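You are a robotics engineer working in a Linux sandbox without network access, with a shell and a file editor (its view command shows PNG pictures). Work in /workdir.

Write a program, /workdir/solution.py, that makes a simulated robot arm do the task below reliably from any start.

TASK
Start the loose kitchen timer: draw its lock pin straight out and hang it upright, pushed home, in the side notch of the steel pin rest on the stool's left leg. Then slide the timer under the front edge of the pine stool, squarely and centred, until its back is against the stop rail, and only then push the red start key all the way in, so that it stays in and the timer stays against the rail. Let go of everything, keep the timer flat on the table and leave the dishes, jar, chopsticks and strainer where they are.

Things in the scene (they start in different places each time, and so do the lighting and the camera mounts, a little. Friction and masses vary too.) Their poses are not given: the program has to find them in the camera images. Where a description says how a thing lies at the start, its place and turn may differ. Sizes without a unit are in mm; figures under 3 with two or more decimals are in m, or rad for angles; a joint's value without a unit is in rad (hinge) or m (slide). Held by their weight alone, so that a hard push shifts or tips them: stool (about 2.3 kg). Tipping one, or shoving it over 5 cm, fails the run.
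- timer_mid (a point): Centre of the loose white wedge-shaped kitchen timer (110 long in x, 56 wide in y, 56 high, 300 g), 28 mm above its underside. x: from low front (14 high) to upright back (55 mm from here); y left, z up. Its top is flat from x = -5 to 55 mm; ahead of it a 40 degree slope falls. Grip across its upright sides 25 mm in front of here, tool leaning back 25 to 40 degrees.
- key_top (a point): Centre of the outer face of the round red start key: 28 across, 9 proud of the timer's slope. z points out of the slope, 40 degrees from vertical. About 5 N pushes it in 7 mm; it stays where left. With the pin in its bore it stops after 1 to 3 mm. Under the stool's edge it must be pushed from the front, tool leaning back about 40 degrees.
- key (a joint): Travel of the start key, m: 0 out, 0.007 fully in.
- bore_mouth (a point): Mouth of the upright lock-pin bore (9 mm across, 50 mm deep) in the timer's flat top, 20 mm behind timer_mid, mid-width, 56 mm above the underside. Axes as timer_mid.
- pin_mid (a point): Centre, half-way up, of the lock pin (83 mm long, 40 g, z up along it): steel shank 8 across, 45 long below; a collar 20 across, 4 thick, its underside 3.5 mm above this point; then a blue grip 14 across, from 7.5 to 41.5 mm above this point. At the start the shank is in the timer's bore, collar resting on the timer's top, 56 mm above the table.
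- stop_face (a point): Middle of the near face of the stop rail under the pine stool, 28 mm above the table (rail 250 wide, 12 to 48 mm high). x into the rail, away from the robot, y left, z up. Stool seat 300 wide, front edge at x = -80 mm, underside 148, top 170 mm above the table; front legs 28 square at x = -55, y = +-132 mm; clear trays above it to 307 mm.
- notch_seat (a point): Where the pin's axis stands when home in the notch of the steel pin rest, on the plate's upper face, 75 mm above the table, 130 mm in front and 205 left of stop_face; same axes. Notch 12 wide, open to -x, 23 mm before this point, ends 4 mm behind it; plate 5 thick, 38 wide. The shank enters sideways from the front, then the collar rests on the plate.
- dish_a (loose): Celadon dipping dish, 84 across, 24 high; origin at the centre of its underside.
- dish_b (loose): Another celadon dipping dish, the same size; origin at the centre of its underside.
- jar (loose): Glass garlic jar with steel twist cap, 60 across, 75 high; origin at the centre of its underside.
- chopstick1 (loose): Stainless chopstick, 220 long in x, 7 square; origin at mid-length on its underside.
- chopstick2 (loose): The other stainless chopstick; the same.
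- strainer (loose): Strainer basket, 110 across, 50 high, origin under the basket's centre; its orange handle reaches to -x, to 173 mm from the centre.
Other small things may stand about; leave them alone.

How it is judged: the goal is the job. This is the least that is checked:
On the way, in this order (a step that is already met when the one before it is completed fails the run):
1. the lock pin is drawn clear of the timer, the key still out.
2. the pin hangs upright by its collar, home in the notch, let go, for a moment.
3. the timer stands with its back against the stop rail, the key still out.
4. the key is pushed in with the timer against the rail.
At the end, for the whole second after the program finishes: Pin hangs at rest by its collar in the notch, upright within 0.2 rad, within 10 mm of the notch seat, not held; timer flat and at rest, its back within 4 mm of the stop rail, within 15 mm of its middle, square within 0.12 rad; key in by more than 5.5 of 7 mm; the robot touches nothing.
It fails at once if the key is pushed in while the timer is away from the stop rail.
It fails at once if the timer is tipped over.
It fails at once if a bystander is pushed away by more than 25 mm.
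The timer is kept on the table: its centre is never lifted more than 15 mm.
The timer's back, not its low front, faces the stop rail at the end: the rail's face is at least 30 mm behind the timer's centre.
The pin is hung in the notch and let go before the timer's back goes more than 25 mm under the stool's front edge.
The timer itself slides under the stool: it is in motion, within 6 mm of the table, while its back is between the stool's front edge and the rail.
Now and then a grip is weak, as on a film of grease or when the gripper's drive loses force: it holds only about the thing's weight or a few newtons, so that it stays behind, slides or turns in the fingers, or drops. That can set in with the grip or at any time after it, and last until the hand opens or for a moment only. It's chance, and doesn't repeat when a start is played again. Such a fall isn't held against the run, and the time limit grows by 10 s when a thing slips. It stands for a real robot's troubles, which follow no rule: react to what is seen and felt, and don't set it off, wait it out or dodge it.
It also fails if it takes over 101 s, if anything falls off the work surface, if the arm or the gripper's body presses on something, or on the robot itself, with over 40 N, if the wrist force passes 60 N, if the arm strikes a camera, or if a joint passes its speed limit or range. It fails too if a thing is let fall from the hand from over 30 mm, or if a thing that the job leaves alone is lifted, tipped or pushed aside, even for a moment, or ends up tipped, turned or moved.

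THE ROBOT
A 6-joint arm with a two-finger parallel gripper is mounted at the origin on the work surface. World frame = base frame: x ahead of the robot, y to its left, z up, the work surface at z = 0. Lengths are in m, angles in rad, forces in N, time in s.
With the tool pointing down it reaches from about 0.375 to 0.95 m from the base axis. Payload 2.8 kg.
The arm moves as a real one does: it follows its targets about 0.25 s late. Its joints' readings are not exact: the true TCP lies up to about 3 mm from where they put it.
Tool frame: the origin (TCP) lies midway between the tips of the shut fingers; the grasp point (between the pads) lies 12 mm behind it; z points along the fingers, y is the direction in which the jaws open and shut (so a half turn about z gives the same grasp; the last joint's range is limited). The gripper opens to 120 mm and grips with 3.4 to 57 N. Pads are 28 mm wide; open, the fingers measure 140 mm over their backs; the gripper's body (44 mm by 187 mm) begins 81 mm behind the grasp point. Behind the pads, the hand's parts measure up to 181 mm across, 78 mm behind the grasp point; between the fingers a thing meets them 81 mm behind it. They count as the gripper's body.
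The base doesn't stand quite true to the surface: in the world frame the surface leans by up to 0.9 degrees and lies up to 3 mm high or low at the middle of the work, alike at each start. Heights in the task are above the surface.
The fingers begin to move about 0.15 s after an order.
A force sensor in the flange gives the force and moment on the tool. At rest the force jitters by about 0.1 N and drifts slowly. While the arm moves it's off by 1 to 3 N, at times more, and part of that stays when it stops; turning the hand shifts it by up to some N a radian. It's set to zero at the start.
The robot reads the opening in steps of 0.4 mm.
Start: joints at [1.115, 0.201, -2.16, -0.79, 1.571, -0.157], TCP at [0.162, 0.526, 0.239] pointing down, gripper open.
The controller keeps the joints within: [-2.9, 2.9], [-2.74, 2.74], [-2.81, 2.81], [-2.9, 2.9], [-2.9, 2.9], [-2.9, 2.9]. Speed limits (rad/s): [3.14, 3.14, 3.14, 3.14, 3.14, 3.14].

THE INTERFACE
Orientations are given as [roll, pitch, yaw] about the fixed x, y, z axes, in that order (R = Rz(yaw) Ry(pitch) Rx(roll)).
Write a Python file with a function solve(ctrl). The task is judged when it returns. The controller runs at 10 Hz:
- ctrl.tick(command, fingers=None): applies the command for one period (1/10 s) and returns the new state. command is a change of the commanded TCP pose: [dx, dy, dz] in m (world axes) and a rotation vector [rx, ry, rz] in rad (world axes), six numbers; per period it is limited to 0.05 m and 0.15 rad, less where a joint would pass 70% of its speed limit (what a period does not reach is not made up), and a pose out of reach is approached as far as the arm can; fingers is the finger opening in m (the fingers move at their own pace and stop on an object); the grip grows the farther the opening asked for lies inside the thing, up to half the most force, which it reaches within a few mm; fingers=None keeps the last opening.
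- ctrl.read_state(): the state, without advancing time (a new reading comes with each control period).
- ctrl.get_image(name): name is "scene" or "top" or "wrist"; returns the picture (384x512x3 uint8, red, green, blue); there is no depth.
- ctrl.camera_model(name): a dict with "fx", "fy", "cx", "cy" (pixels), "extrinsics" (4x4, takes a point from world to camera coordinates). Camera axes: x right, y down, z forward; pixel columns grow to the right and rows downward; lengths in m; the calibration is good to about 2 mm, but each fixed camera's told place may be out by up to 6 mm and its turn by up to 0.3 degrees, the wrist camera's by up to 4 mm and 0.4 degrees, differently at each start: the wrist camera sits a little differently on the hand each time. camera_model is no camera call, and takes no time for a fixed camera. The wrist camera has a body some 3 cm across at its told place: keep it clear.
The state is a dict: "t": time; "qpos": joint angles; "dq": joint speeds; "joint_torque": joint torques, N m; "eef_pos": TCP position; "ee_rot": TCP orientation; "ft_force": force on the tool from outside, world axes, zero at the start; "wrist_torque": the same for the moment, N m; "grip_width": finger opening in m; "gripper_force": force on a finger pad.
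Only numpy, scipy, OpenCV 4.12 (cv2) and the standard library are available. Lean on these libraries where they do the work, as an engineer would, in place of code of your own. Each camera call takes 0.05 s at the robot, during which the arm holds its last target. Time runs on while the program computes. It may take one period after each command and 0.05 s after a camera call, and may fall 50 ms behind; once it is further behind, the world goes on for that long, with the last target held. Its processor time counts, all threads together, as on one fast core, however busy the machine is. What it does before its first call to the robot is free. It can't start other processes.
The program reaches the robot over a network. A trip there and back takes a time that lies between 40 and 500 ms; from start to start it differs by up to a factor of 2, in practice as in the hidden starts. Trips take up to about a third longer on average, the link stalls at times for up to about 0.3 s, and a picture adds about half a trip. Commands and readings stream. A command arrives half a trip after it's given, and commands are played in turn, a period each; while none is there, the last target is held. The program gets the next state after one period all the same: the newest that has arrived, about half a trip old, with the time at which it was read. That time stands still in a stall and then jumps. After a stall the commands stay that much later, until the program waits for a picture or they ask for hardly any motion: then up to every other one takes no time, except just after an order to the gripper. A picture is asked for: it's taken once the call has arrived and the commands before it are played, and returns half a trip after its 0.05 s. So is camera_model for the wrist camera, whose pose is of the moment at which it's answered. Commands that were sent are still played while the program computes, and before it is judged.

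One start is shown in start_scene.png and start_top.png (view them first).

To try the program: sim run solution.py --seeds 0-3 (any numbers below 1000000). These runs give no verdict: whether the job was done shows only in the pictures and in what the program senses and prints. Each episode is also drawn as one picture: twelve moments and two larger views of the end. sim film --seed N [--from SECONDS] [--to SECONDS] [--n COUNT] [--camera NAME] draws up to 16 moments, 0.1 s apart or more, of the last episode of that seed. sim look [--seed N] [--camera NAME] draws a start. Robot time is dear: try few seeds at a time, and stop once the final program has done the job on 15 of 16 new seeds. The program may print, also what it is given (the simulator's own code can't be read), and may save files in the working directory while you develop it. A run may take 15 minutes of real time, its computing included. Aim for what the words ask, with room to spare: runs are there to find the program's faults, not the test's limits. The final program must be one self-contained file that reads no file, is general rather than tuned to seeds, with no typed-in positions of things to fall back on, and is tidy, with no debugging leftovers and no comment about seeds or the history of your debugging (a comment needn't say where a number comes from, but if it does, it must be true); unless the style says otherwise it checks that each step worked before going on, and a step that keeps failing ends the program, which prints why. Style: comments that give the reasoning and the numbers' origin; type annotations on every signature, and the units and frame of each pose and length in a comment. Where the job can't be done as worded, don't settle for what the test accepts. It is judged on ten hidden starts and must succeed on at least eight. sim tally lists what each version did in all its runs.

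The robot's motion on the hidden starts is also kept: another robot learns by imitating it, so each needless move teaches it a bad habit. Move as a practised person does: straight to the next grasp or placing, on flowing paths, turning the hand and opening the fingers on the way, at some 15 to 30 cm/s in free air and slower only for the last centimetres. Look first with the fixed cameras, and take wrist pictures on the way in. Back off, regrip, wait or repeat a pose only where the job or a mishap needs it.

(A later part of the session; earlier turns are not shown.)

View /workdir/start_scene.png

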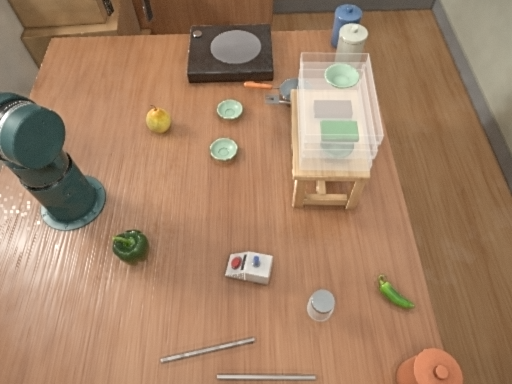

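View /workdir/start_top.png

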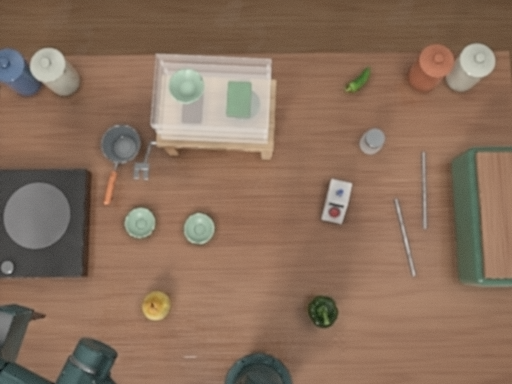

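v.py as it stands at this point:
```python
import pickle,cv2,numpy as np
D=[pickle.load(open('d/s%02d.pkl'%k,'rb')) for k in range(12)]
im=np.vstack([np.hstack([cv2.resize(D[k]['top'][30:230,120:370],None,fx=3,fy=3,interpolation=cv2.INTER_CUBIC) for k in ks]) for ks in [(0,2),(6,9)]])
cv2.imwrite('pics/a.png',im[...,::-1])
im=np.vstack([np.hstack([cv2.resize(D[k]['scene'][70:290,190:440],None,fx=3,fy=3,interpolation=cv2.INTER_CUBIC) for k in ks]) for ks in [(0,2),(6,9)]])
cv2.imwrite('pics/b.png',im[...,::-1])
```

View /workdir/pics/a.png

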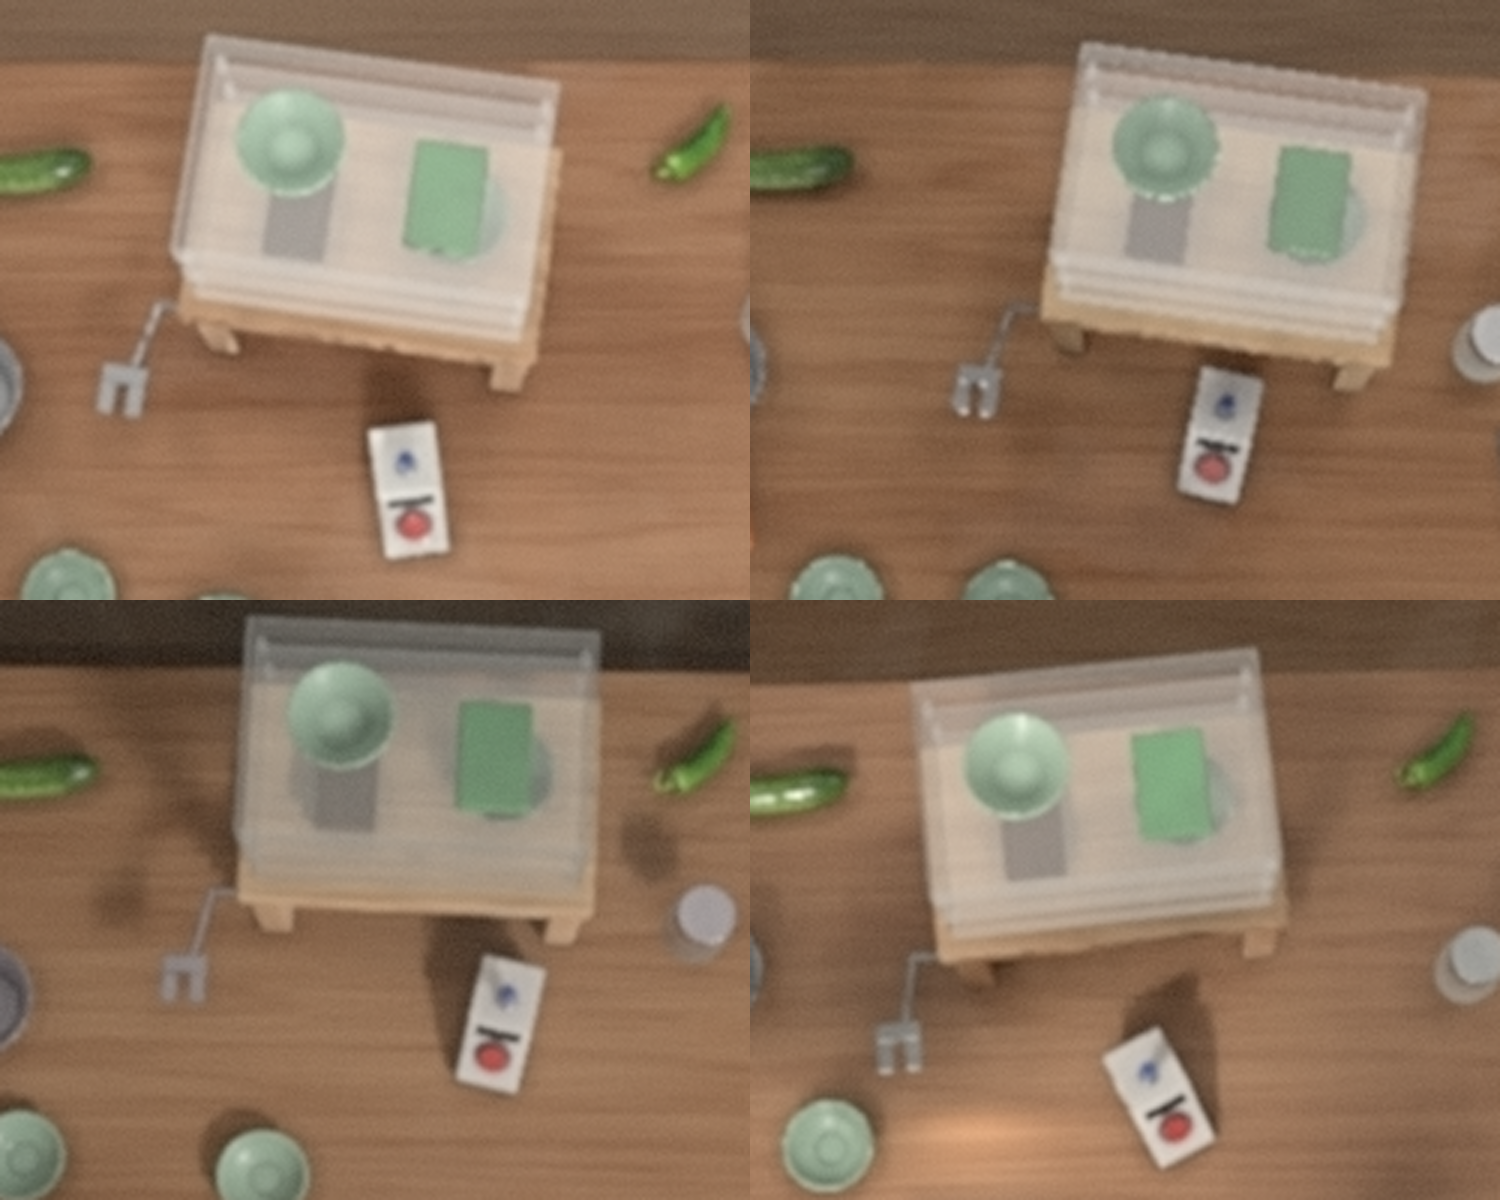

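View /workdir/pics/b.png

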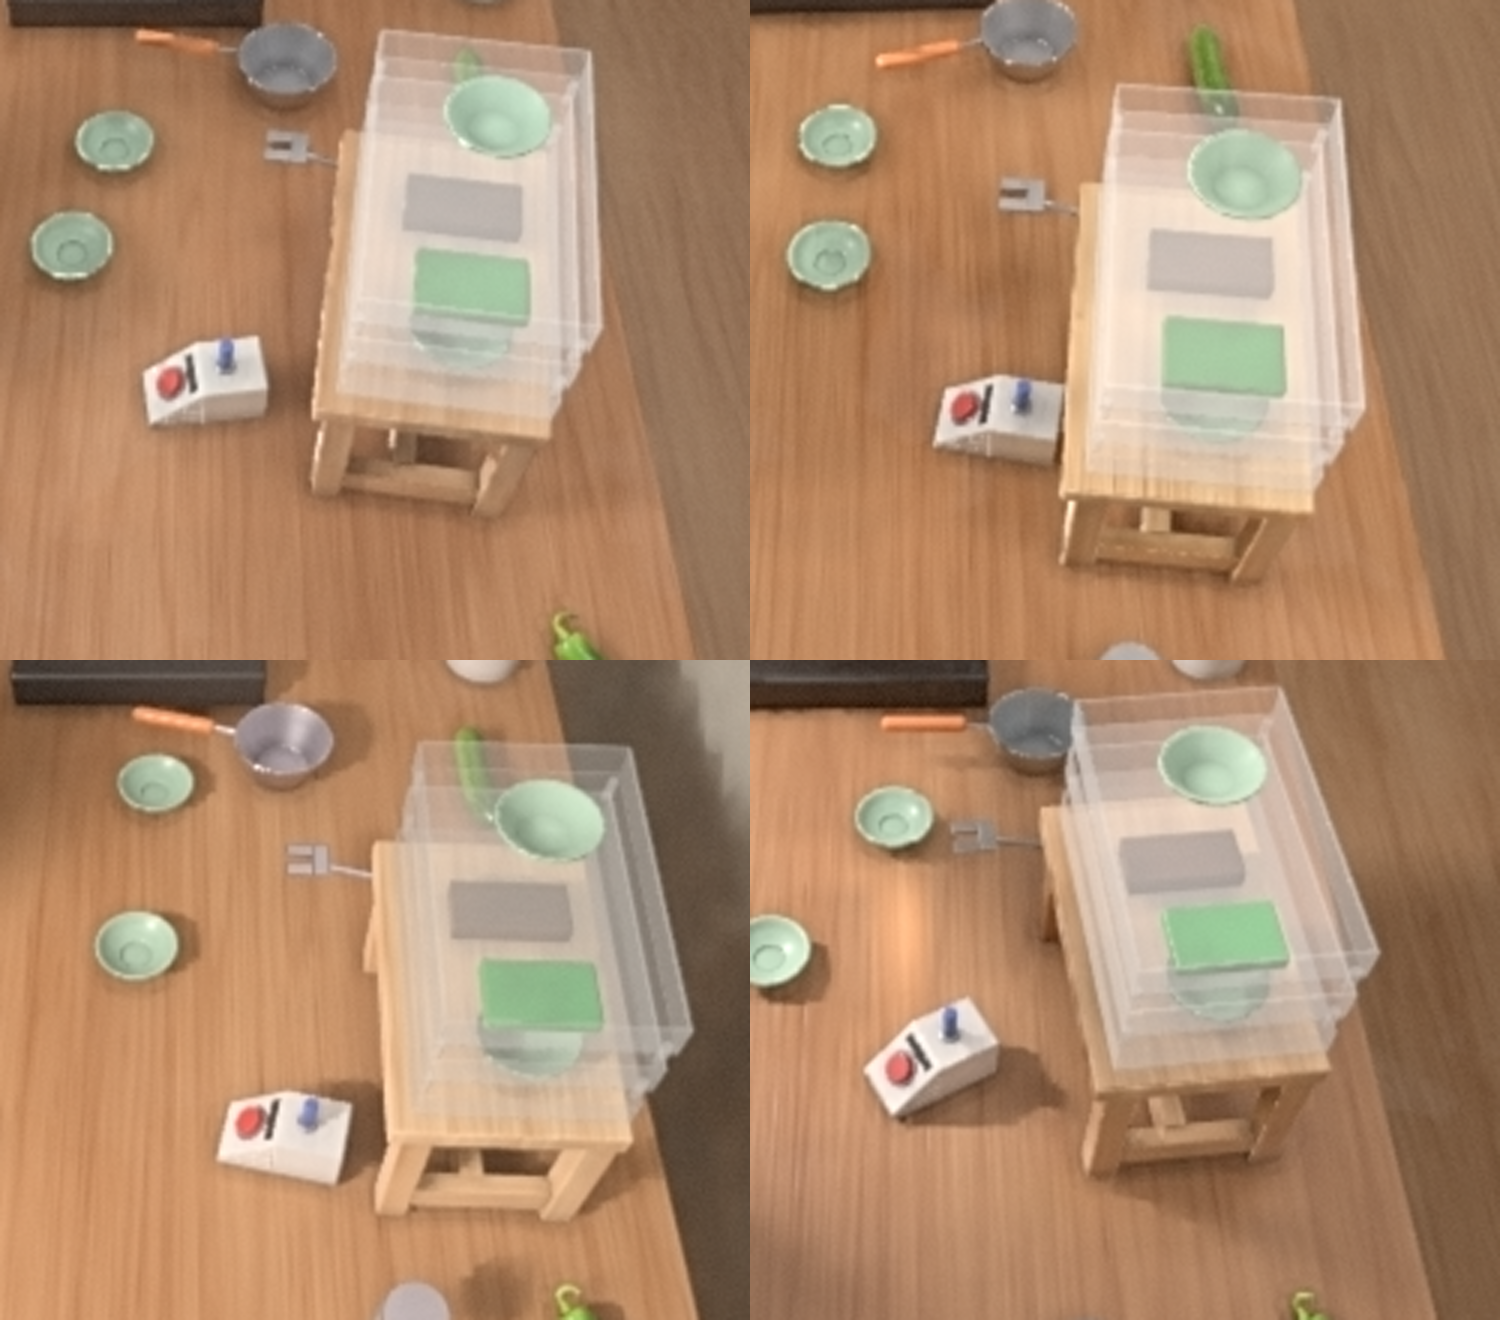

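```bash
cd /workdir; cat > v.py <<'E'
import pickle,cv2,numpy as np
D=[pickle.load(open('d/s%02d.pkl'%k,'rb')) for k in range(12)]
im=np.vstack([np.hstack([cv2.resize(np.hstack([D[r*3+c]['wrist'][210:384,70:190],D[r*3+c]['wrist'][210:384,412:512]]),None,fx=2.3,fy=2.3,interpolation=cv2.INTER_CUBIC) for c in range(3)]) for r in range(4)])
cv2.imwrite('pics/a.png',im[...,::-1])
for d in D: print([ (round(d[n+'_m']['cx'],1),round(d[n+'_m']['cy'],1)) for n in ['top','scene','wrist']])
def ch(i):
    i=i.astype(np.float32)+1; return (i[...,0]-i[...,2])/(i[...,0]+i[...,2])
im=np.vstack([np.hstack([ch(D[r*3+c]['top'])[30:280,60:420] for c in range(3)]) for r in range(4)])
cv2.imwrite('pics/b.png',np.clip((im+0.1)*500,0,255).astype(np.uint8))
def bp(m,u,v,z):
    E=m['extrinsics'];R=E[:3,:3];o=-R.T@E[:3,3];d=R.T@np.array([(u-m['cx'])/m['fx'],(v-m['cy'])/m['fy'],1]);return o+d*(z-o[2])/d[2]
m=D[0]['top_m']
print(bp(m,257.5,204.5,.039),bp(m,255,183.5,.085),bp(m,160.7,159.5,.075),bp(m,180,137,.148),bp(m,298,151,.148))
E
python3 v.py
```

View /workdir/pics/a.png

View /workdir/pics/b.png

```text
[(263.2, 193.1), (253.6, 192.7), (252.6, 198.1)]
[(263.2, 193.1), (253.6, 192.7), (252.6, 198.1)]
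[(263.2, 193.1), (253.6, 192.7), (252.6, 198.1)]
[(263.2, 193.1), (253.6, 192.7), (252.6, 198.1)]
[(263.2, 193.1), (253.6, 192.7), (252.6, 198.1)]
[(263.2, 193.1), (253.6, 192.7), (252.6, 198.1)]
[(263.2, 193.1), (253.6, 192.7), (252.6, 198.1)]
[(263.2, 193.1), (253.6, 192.7), (252.6, 198.1)]
[(263.2, 193.1), (253.6, 192.7), (252.6, 198.1)]
[(263.2, 193.1), (253.6, 192.7), (252.6, 198.1)]
[(263.2, 193.1), (253.6, 192.7), (252.6, 198.1)]
[(263.2, 193.1), (253.6, 192.7), (252.6, 198.1)]
[ 0.49981628 -0.03117788  0.039     ] [ 0.55025888 -0.02514203  0.085     ] [0.61741986 0.22403096 0.075     ] [0.66068052 0.16259888 0.148     ] [ 0.62301459 -0.13419585  0.148     ]
```

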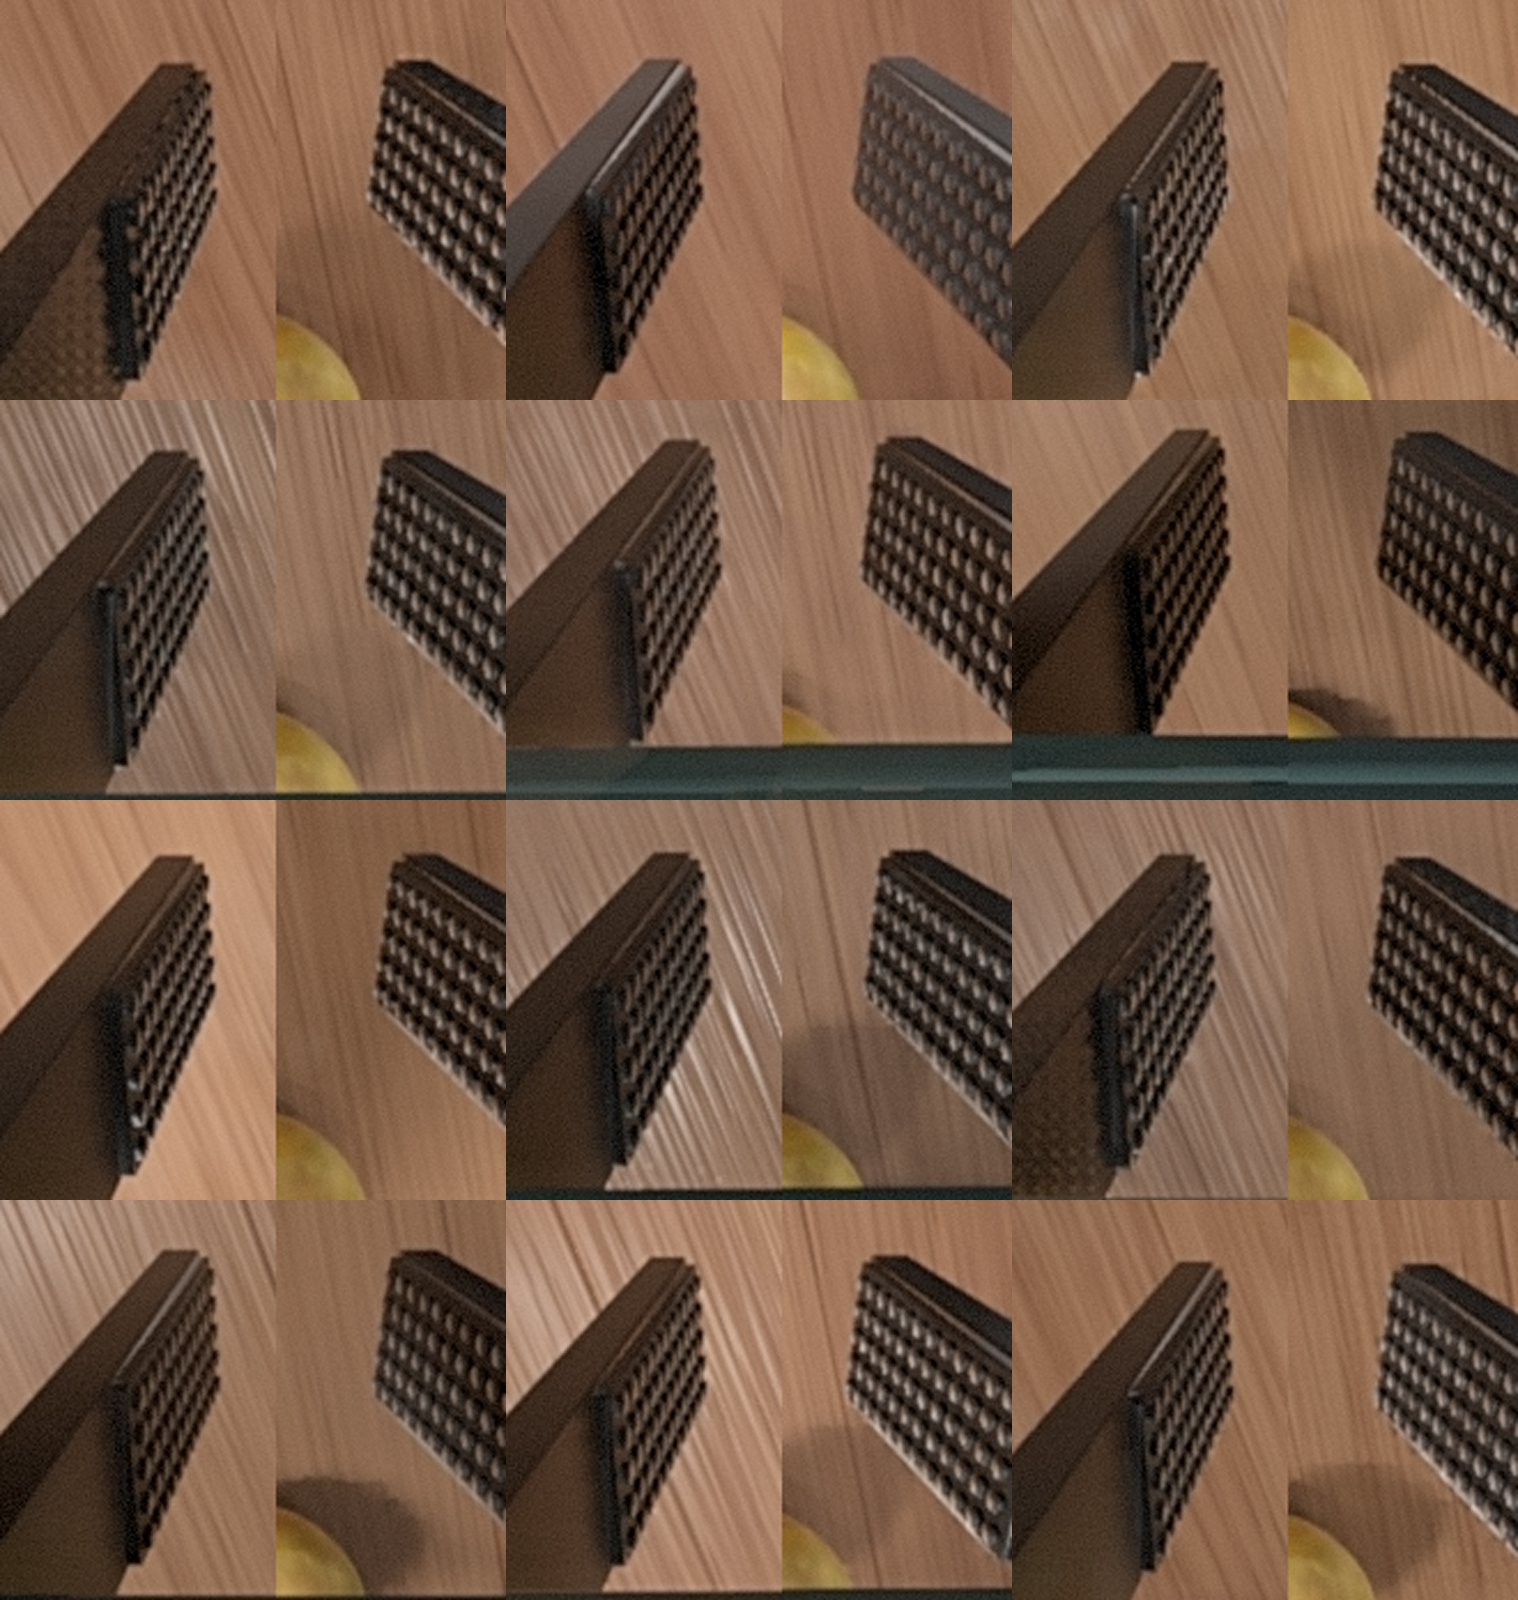

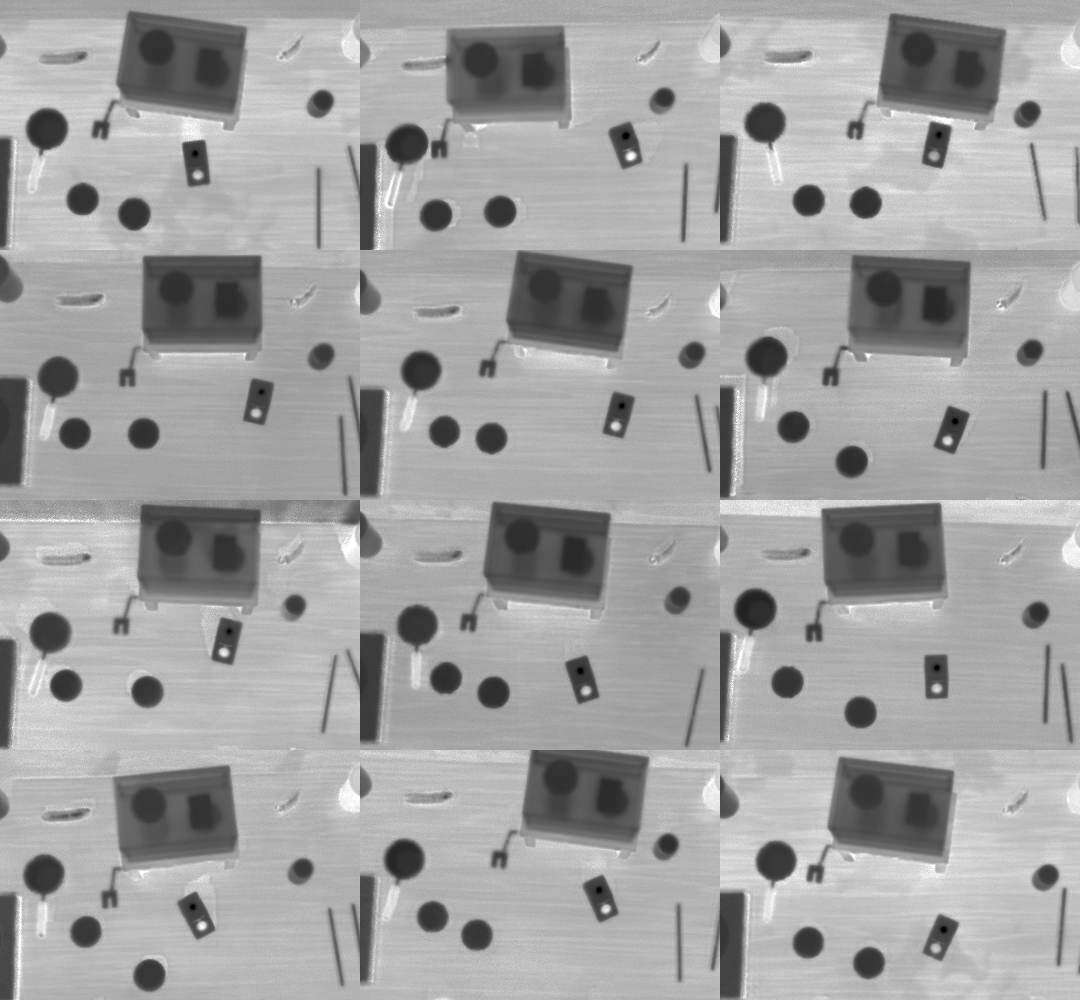

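```bash
cd /workdir; cat > ex.py <<'E'
import numpy as np, cv2, pickle
from scipy.spatial.transform import Rotation as R
def tool(yaw,lean): return R.from_euler('z',yaw)*R.from_euler('y',-lean)*R.from_euler('x',np.pi)
def solve(ctrl):
    s=ctrl.read_state(); P=[s['eef_pos'].copy(),R.from_euler('xyz',s['ee_rot'])]; log=[]; ims=[]
    def tick(p,r,f=None):
        s=ctrl.tick(np.r_[p-P[0],(r*P[1].inv()).as_rotvec()],f); P[0]=p;P[1]=r; log.append((s,p,r.as_matrix(),f)); return s
    def go(p,r,T,f=None,w=8):
        p0,r0=P; n=int(T*10); p=np.array(p); rv=(r*r0.inv()).as_rotvec()
        for i in range(1,n+1):
            a=.5-.5*np.cos(np.pi*i/n); tick(p0+a*(p-p0),R.from_rotvec(a*rv)*r0,f)
        for i in range(w): s=tick(p,r,f)
        s=ctrl.read_state();print(round(s['t'],2),np.round((s['eef_pos']-p)*1e3,1),np.round((R.from_euler('xyz',s['ee_rot'])*r.inv()).as_rotvec(),4),np.round(s['qpos'],2),np.round(s['ft_force'],1),s['grip_width'])
    def pic():
        im=ctrl.get_image('wrist'); s=ctrl.read_state(); m=ctrl.camera_model('wrist'); ims.append((im,s,m,ctrl.read_state()))
    L=np.radians(40); sy=np.radians(-7.2); S=np.array([.721,.004,0]); Rs=R.from_euler('z',sy)
    ty=np.radians(6.8); T=np.array([.530,-.0275,0]); Rt=R.from_euler('z',ty)
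    pic()
    go(S+Rs.apply([-.22,.15,.22]),tool(sy,L),3); pic()
    go(S+Rs.apply([-.18,.205,.12]),tool(sy,L),1.5,.04); pic()
    go(S+Rs.apply([-.22,0,.2]),tool(sy,L),2,.08); pic()
    go(T+Rt.apply([-.02,0,.13]),tool(ty,L),1.5,.04); pic()
    go(T+Rt.apply([-.08,0,.09]),tool(ty,L),1.5,.09); pic()
    go(T+Rt.apply([-.08,0,.09]),tool(ty,L),.5,.0); pic()
    go(S+Rs.apply([-.12,0,.13]),tool(sy,L),2.0,.0); pic()
    go([.42,-.1,.09],tool(.4,L),2.5,.0); pic()
    go([.42,-.1,.09],tool(-.4,L),2.5,.0); pic()
    pickle.dump((log,ims),open('d/ex.pkl','wb'))
E
sed -i 's/go(S+Rs.apply(\[-.12,0,.13\])/go(S+Rs.apply([-.14,0,.14])/; s/go(T+Rt.apply(\[-.08,0,.09\]),tool(ty,L),.5,.0); pic()/go(T+Rt.apply([-.08,0,.14]),tool(ty,L),.7,.0); pic()/; s/go(\[.42,-.1,.09\]/go([.42,-.05,.13]/' ex.py
sim run ex.py --seeds 0-0
python3 - <<'E'
import pickle,cv2,numpy as np
log,ims=pickle.load(open('d/ex.pkl','rb'))
cv2.imwrite('pics/a.png',np.vstack([np.hstack([ims[1+r*3+c][0] for c in range(3)]) for r in range(3)])[...,::-1])
for s,p,r,f in log[:45]: print(round(s['t'],3),np.round(s['eef_pos'],4),np.round(p,4),np.round(s['ft_force'],1))
print([(round(a[1]['t'],3),round(a[3]['t'],3)) for a in ims])
E
```

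View /workdir/pics/a.png

```text
seed 0: ran (29.04 s)
  peaks (forces smoothed over 0.04 s; joint_speed as a share of its limit): {'wrist_N': 0.92, 'joint_speed': 0.29}
  printed:
    4.07 [1.9 4.1 4.1] [-0.0027 -0.0111 -0.0009] [ 0.3   0.69 -2.48 -2.27  1.3   0.33] [ 3.6 -5.6  4.7] 0.120184
    6.73 [2.1 4.  4.7] [-0.0021 -0.0128 -0.0013] [ 0.37  1.01 -2.23 -2.32  1.25  0.39] [ 3.9 -6.   4.8] 0.03982
    9.86 [2.1 4.1 4.1] [-0.0028 -0.0111 -0.001 ] [-0.09  0.86 -2.63 -2.63  1.54  0.03] [ 3.8 -6.   4.2] 0.080002
    12.48 [2.2 4.1 5. ] [-0.001  -0.014  -0.0011] [-0.36  1.12 -2.56 -2.76  1.88 -0.38] [ 3.7 -4.4  4.7] 0.03982
    15.11 [26.8 -3.2 12.1] [0.0054 0.014  0.0059] [-0.44  1.28 -2.59 -2.9   1.92 -0.46] [ 4.1 -4.6  4.2] 0.09013800000000001
    16.92 [26.8 -3.2 11.9] [0.0055 0.0142 0.0058] [-0.45  1.09 -2.68 -2.79  1.92 -0.46] [ 3.9 -4.7  3.9] 0.000362
    20.04 [26.7 -3.3 12.1] [0.0087 0.0124 0.0058] [-0.11  0.94 -2.32 -2.37  1.57  0.01] [ 3.7 -5.9  4.6] 0.000362
    23.67 [27.  -3.2 12.1] [0.0009 0.0147 0.0058] [-0.62  1.05 -2.77 -2.64  2.15 -0.91] [ 3.3 -3.5  4.3] 0.000362
    27.31 [45.3 -9.4 20.4] [0.0244 0.0249 0.0113] [-0.28  1.12 -2.66 -2.87  1.52  0.09] [ 3.9 -7.4  3.8] 0.000362
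seed 0 drawn, picture: /workdir/pics/film_14_0.png
1 run
0.375 [0.1599 0.5217 0.2345] [0.1609 0.5207 0.2344] [-0.3 -0.1  0.4]
0.467 [0.1599 0.5217 0.2345] [0.1638 0.5179 0.2343] [-0.4 -0.2  0.1]
0.575 [0.1599 0.5217 0.2347] [0.1687 0.5133 0.2341] [-0.2 -0.  -0.5]
0.675 [0.1605 0.5227 0.2365] [0.1755 0.5069 0.2338] [-1.2  0.3 -0.2]
0.767 [0.1643 0.523  0.2391] [0.1841 0.4988 0.2335] [-0.7  0.5  1.2]
0.875 [0.1691 0.518  0.2381] [0.1944 0.4891 0.2331] [-0.1  0.2 -0. ]
0.975 [0.1743 0.5136 0.2379] [0.2063 0.4778 0.2326] [-0.5  0.4  0.1]
1.067 [0.1806 0.5082 0.2379] [0.2197 0.4652 0.232 ] [-0.1  1.   0.5]
1.175 [0.1899 0.4997 0.2374] [0.2344 0.4513 0.2315] [ 0.4 -0.   0.4]
1.275 [0.2003 0.4902 0.2371] [0.2503 0.4363 0.2308] [0.2 0.2 0.8]
1.375 [0.2124 0.4791 0.2367] [0.2671 0.4204 0.2301] [ 0.7  0.8 -0. ]
1.475 [0.226  0.4667 0.2362] [0.2848 0.4037 0.2294] [0.9 0.2 0.9]
1.567 [0.2396 0.4543 0.2357] [0.3031 0.3865 0.2287] [ 0.8 -0.   1. ]
1.683 [0.2583 0.4372 0.236 ] [0.3218 0.3688 0.228 ] [ 1.4 -0.5  0.8]
1.775 [0.2744 0.4236 0.2384] [0.3407 0.351  0.2272] [1.7 0.2 1.9]
1.875 [0.2922 0.4072 0.238 ] [0.3596 0.3332 0.2265] [ 2.5 -0.9  1.6]
1.975 [0.3106 0.3902 0.2374] [0.3783 0.3155 0.2257] [ 2.7 -1.7  2. ]
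2.075 [0.3294 0.3729 0.2367] [0.3966 0.2983 0.225 ] [ 2.9 -1.5  2. ]
2.175 [0.3483 0.3554 0.236 ] [0.4143 0.2816 0.2243] [ 2.4 -1.8  2.4]
2.267 [0.3656 0.3393 0.2355] [0.4311 0.2657 0.2236] [ 3.1 -1.9  3.1]
2.375 [0.3858 0.3205 0.2348] [0.447  0.2507 0.223 ] [ 2.8 -2.8  2.9]
2.475 [0.4039 0.3034 0.2343] [0.4617 0.2368 0.2224] [ 3.3 -2.9  2.8]
2.575 [0.4211 0.2867 0.2336] [0.4751 0.2242 0.2219] [ 3.7 -3.5  3.8]
2.675 [0.4356 0.2699 0.2314] [0.487  0.213  0.2214] [ 4.3 -3.4  3.3]
2.775 [0.4499 0.2545 0.23  ] [0.4973 0.2032 0.221 ] [ 4.4 -3.8  2.6]
2.875 [0.4642 0.2408 0.2296] [0.5059 0.1951 0.2206] [ 4.3 -4.8  3.6]
2.975 [0.4772 0.2284 0.2291] [0.5127 0.1887 0.2204] [ 4.1 -4.9  3.9]
3.067 [0.4877 0.2182 0.2287] [0.5176 0.1841 0.2202] [ 4.  -4.9  4.2]
3.175 [0.4988 0.2079 0.228 ] [0.5205 0.1813 0.22  ] [ 3.7 -5.4  3.9]
3.275 [0.5072 0.2001 0.2265] [0.5215 0.1804 0.22  ] [ 4.  -5.5  4.5]
3.375 [0.5136 0.194  0.2254] [0.5215 0.1804 0.22  ] [ 3.7 -6.   4. ]
3.475 [0.5181 0.1896 0.2247] [0.5215 0.1804 0.22  ] [ 3.8 -5.6  4.3]
3.575 [0.5208 0.187  0.2244] [0.5215 0.1804 0.22  ] [ 3.8 -5.9  4.1]
3.667 [0.5221 0.1858 0.2243] [0.5215 0.1804 0.22  ] [ 3.8 -5.9  4.1]
3.783 [0.5229 0.1851 0.2242] [0.5215 0.1804 0.22  ] [ 3.7 -6.1  4.3]
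3.875 [0.5232 0.1848 0.2242] [0.5215 0.1804 0.22  ] [ 3.8 -6.   4.3]
3.975 [0.5234 0.1846 0.2242] [0.5215 0.1804 0.22  ] [ 3.7 -5.9  4.4]
4.067 [0.5235 0.1845 0.2241] [0.5215 0.1804 0.22  ] [ 3.6 -5.6  4.7]
4.525 [0.5235 0.1844 0.2241] [0.522  0.1809 0.2189] [ 3.6 -5.5  4.4]
4.633 [0.5236 0.1844 0.2241] [0.5235 0.1825 0.2157] [ 3.7 -5.6  4.4]
4.733 [0.5237 0.1844 0.2238] [0.526  0.1851 0.2105] [ 3.7 -5.9  4.6]
4.842 [0.5246 0.1845 0.2227] [0.5292 0.1886 0.2035] [ 3.6 -5.9  4.8]
4.933 [0.5262 0.1847 0.2202] [0.5332 0.1928 0.195 ] [ 3.9 -5.5  4.7]
5.033 [0.5287 0.1859 0.2157] [0.5376 0.1975 0.1855] [ 4.1 -6.5  4.7]
5.133 [0.5313 0.1895 0.2096] [0.5424 0.2026 0.1752] [ 3.2 -6.5  4.2]
[(0.158, 0.267), (4.333, 4.433), (6.95, 7.058), (10.083, 10.192), (12.692, 12.808), (15.317, 15.425), (17.133, 17.242), (20.258, 20.367), (23.908, 24.017), (27.575, 27.692)]
```

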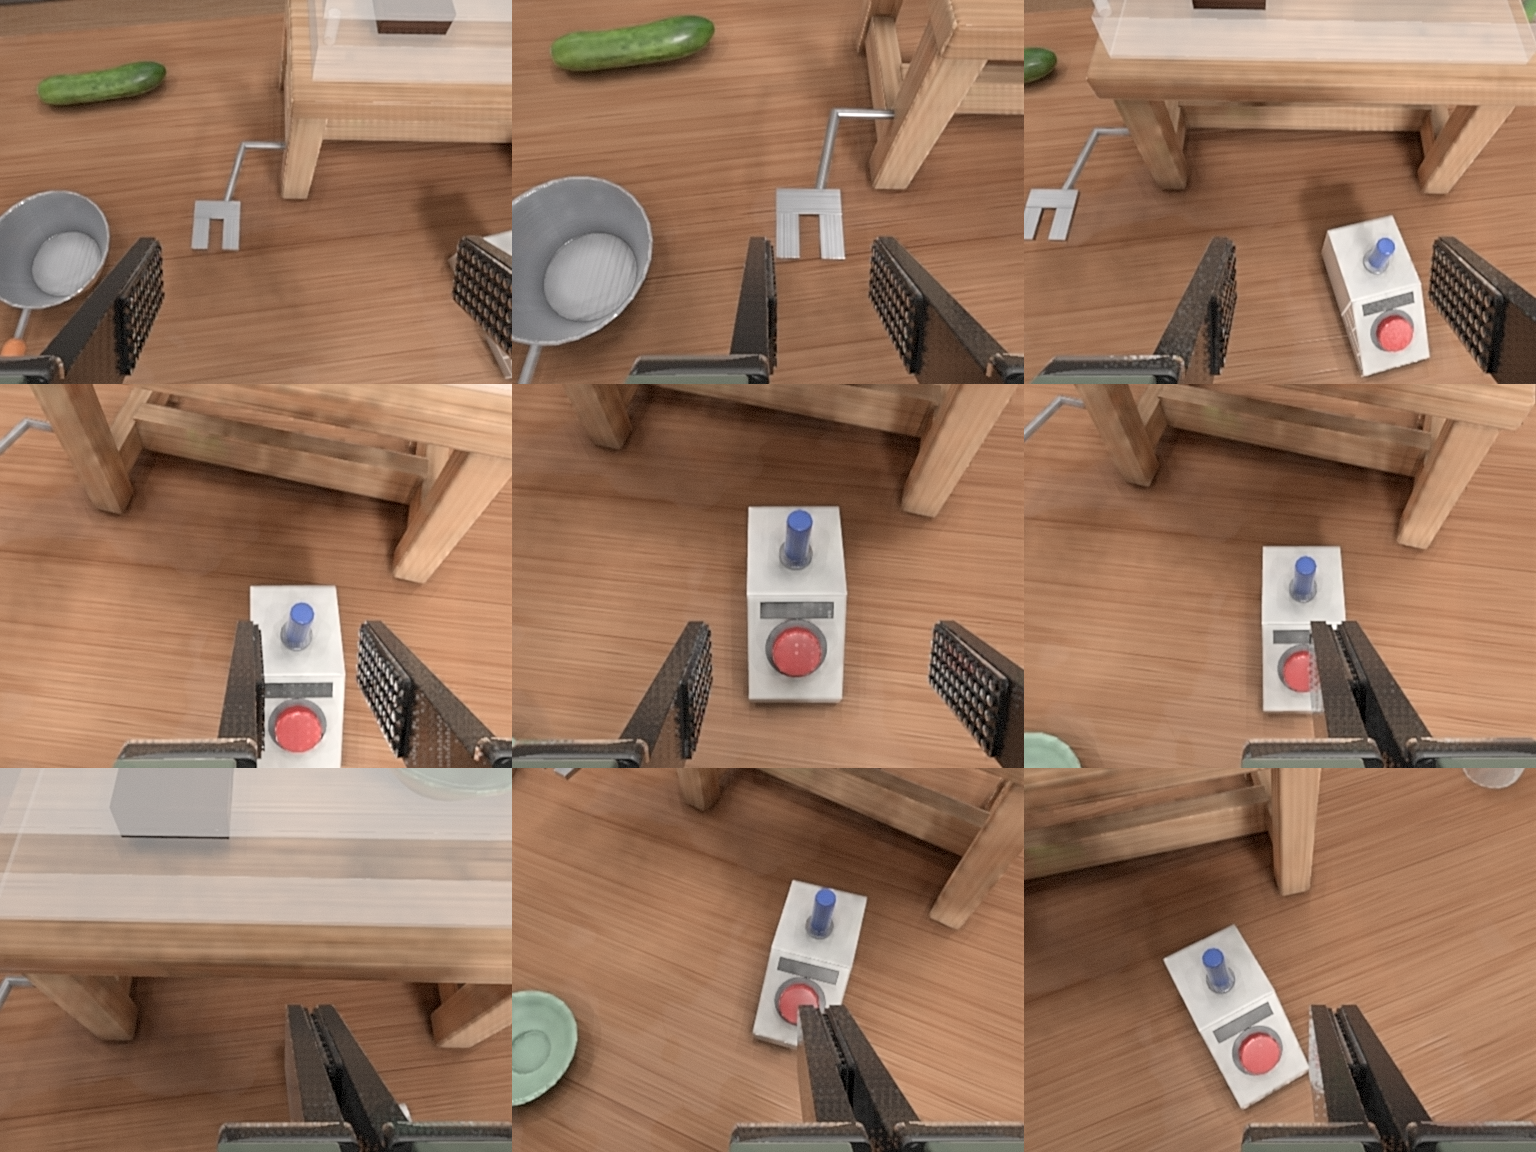

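```bash
cd /workdir; cat > kin.py <<'E'
import pickle,numpy as np
from scipy.spatial.transform import Rotation as R
from scipy.optimize import least_squares
log,ims=pickle.load(open('d/ex.pkl','rb'))
Q=np.array([l[0]['qpos'] for l in log]);P=np.array([l[0]['eef_pos'] for l in log]);Rm=R.from_euler('xyz',[l[0]['ee_rot'] for l in log])
import itertools
best=[]
for s4,s5,s6 in itertools.product([1,-1],repeat=3):
  for ax5 in 'xz':
    for ax6 in 'xyz':
        if ax5==ax6: continue
        A=R.from_euler('z',Q[:,0])*R.from_euler('y',Q[:,1]-Q[:,2]+s4*Q[:,3])*R.from_euler(ax5,s5*Q[:,4])*R.from_euler(ax6,s6*Q[:,5])
        C=A.inv()*Rm; best.append(((C*C.mean().inv()).magnitude().max(),s4,s5,s6,ax5,ax6,np.round(C.mean().as_matrix(),3)))
best.sort(key=lambda b:b[0]); print(best[:2])
_,s4,s5,s6,ax5,ax6,_=best[0]
R1=R.from_euler('z',Q[:,0]);R2=R1*R.from_euler('y',Q[:,1]);R3=R1*R.from_euler('y',Q[:,1]-Q[:,2]);R4=R1*R.from_euler('y',Q[:,1]-Q[:,2]+s4*Q[:,3])
cols=[np.tile([0,0,1.],(len(Q),1)),R1.apply([1,0,0]),R1.apply([0,1,0]),R2.apply([0,0,1]),R2.apply([1,0,0]),R3.apply([0,0,1]),R3.apply([1,0,0]),R4.apply([0,0,1]),R4.apply([1,0,0]),Rm.apply([0,0,1]),Rm.apply([1,0,0])]
A=np.stack([c.ravel() for c in cols],1);x=np.linalg.lstsq(A,P.ravel(),rcond=None)[0];print(np.round(x,4),np.abs(A@x-P.ravel()).max())
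E
python3 kin.py
```

```text
[(np.float64(1.2707083321416672e-15), 1, 1, -1, 'z', 'y', array([[ 0., -1.,  0.],
       [ 0.,  0., -1.],
       [ 1.,  0.,  0.]])), (np.float64(0.5673256437766699), 1, -1, 1, 'x', 'y', array([[-0.067, -0.075,  0.995],
       [-0.995, -0.069, -0.072],
       [ 0.075, -0.995, -0.069]]))]
[0.3299 0.     0.0862 0.4193 0.     0.369  0.     0.1999 0.     0.2401
 0.    ] 4.163336342344337e-16
```

```bash
cd /workdir; cat > kin2.py <<'E'
import numpy as np,pickle
from scipy.spatial.transform import Rotation as R
def tool(yaw,lean): return (R.from_euler('z',yaw)*R.from_euler('y',-lean)*R.from_euler('x',np.pi)).as_matrix()
C=np.array([[0,-1,0],[0,0,-1],[1,0,0.]])
def ik(p,Rt):
    w=p-.2401*Rt[:,2]
    q1=np.arctan2(w[1],w[0])-np.arcsin(.0862/np.hypot(*w[:2]))
    R1=R.from_euler('z',q1).as_matrix()
    a,q5,m6=R.from_matrix(R1.T@Rt@C.T).as_euler('YZY')
    w=R1.T@w; x=w[0]-.1999*np.sin(a); z=w[2]-.1999*np.cos(a)-.3299
    c=(x*x+z*z-.4193**2-.369**2)/(2*.4193*.369); e=np.arccos(c)
    q2=np.arctan2(x,z)-np.arctan2(.369*np.sin(e),.4193+.369*np.cos(e))
    return np.array([q1,q2,-e,a-q2-e,q5,-m6]),R1@[x,0,z+.3299]
if __name__=='__main__':
  log,ims=pickle.load(open('d/ex.pkl','rb'))
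  s=log[100][0];print(s['qpos'],ik(s['eef_pos'],R.from_euler('xyz',s['ee_rot']).as_matrix()))
  for x in (.46,.49,.52,.56,.64):
   for y,yaw in ((0,0),(0,.45),(0,-.45),(-.15,.45),(-.15,-.45)):
    print(x,y,yaw,[ (l,)+tuple(np.round(ik(np.array([x,y,.012]),tool(yaw,np.radians(l)))[0][2:4],2).tolist()) for l in (25,30,35,40)], np.round(ik(np.array([x,y,.012]),tool(yaw,np.radians(30)))[1],2))
  def bp(m,u,v,z):
    E=m['extrinsics'];R_=E[:3,:3];o=-R_.T@E[:3,3];d=R_.T@np.array([(u-m['cx'])/m['fx'],(v-m['cy'])/m['fy'],1]);return o+d*(z-o[2])/d[2]
E
python3 kin2.py; sim film --seed 0 --from 12 --to 27 --n 6
```

View /workdir/pics/film_14_0.png

```text
[-0.26115579  1.03880132 -2.59328467 -2.74672379  1.7511197  -0.21773339] (array([-0.26108911,  1.0386086 , -2.59321079, -2.7464666 ,  1.75107749,
       -0.21768092]), array([ 0.18121859, -0.04841944,  0.21711965]))
0.46 0 0 [(25, -2.52, -2.71), (30, -2.49, -2.87), (35, -2.44, -3.0), (40, -2.39, -3.12)] [ 0.15 -0.04  0.12]
0.46 0 0.45 [(25, -2.55, -2.55), (30, -2.53, -2.69), (35, -2.51, -2.81), (40, -2.47, -2.91)] [ 0.15 -0.06  0.15]
0.46 0 -0.45 [(25, -2.5, -2.65), (30, -2.46, -2.79), (35, -2.42, -2.91), (40, -2.37, -3.02)] [ 0.17 -0.02  0.12]
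0.46 -0.15 0.45 [(25, -2.5, -2.21), (30, -2.5, -2.3), (35, -2.5, -2.38), (40, -2.48, -2.45)] [ 0.15 -0.14  0.18]
0.46 -0.15 -0.45 [(25, -2.46, -2.61), (30, -2.43, -2.77), (35, -2.39, -2.9), (40, -2.34, -3.02)] [ 0.16 -0.09  0.12]
0.49 0 0 [(25, -2.46, -2.58), (30, -2.43, -2.74), (35, -2.39, -2.88), (40, -2.34, -3.0)] [ 0.18 -0.04  0.12]
0.49 0 0.45 [(25, -2.48, -2.43), (30, -2.47, -2.56), (35, -2.45, -2.68), (40, -2.41, -2.79)] [ 0.18 -0.07  0.15]
0.49 0 -0.45 [(25, -2.44, -2.52), (30, -2.41, -2.66), (35, -2.37, -2.79), (40, -2.32, -2.9)] [ 0.2  -0.02  0.12]
0.49 -0.15 0.45 [(25, -2.43, -2.13), (30, -2.43, -2.23), (35, -2.43, -2.31), (40, -2.41, -2.39)] [ 0.18 -0.15  0.17]
0.49 -0.15 -0.45 [(25, -2.4, -2.49), (30, -2.38, -2.65), (35, -2.34, -2.79), (40, -2.29, -2.91)] [ 0.19 -0.1   0.12]
0.52 0 0 [(25, -2.39, -2.46), (30, -2.37, -2.62), (35, -2.34, -2.76), (40, -2.29, -2.88)] [ 0.21 -0.05  0.12]
0.52 0 0.45 [(25, -2.41, -2.31), (30, -2.4, -2.45), (35, -2.38, -2.57), (40, -2.35, -2.68)] [ 0.21 -0.07  0.14]
0.52 0 -0.45 [(25, -2.37, -2.4), (30, -2.35, -2.55), (35, -2.31, -2.68), (40, -2.27, -2.79)] [ 0.23 -0.02  0.13]
0.52 -0.15 0.45 [(25, -2.36, -2.05), (30, -2.36, -2.15), (35, -2.35, -2.24), (40, -2.34, -2.33)] [ 0.21 -0.15  0.17]
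0.52 -0.15 -0.45 [(25, -2.34, -2.39), (30, -2.32, -2.54), (35, -2.28, -2.68), (40, -2.24, -2.81)] [ 0.22 -0.1   0.12]
0.56 0 0 [(25, -2.3, -2.32), (30, -2.28, -2.48), (35, -2.25, -2.62), (40, -2.21, -2.74)] [ 0.25 -0.05  0.12]
0.56 0 0.45 [(25, -2.31, -2.18), (30, -2.31, -2.32), (35, -2.29, -2.44), (40, -2.26, -2.55)] [ 0.25 -0.08  0.14]
0.56 0 -0.45 [(25, -2.28, -2.26), (30, -2.26, -2.41), (35, -2.23, -2.54), (40, -2.19, -2.65)] [ 0.27 -0.02  0.13]
0.56 -0.15 0.45 [(25, -2.26, -1.96), (30, -2.26, -2.06), (35, -2.26, -2.15), (40, -2.24, -2.24)] [ 0.24 -0.17  0.16]
0.56 -0.15 -0.45 [(25, -2.24, -2.25), (30, -2.23, -2.41), (35, -2.2, -2.55), (40, -2.16, -2.67)] [ 0.26 -0.11  0.12]
0.64 0 0 [(25, -2.1, -2.07), (30, -2.09, -2.22), (35, -2.07, -2.36), (40, -2.04, -2.49)] [ 0.33 -0.06  0.12]
0.64 0 0.45 [(25, -2.1, -1.95), (30, -2.1, -2.08), (35, -2.09, -2.2), (40, -2.07, -2.32)] [ 0.33 -0.09  0.14]
0.64 0 -0.45 [(25, -2.08, -2.02), (30, -2.07, -2.16), (35, -2.04, -2.29), (40, -2.01, -2.41)] [ 0.35 -0.02  0.13]
0.64 -0.15 0.45 [(25, -2.05, -1.78), (30, -2.05, -1.88), (35, -2.05, -1.98), (40, -2.04, -2.08)] [ 0.32 -0.18  0.16]
0.64 -0.15 -0.45 [(25, -2.04, -2.02), (30, -2.03, -2.17), (35, -2.01, -2.3), (40, -1.98, -2.43)] [ 0.34 -0.12  0.12]
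picture: /workdir/pics/part_0_0.png
```

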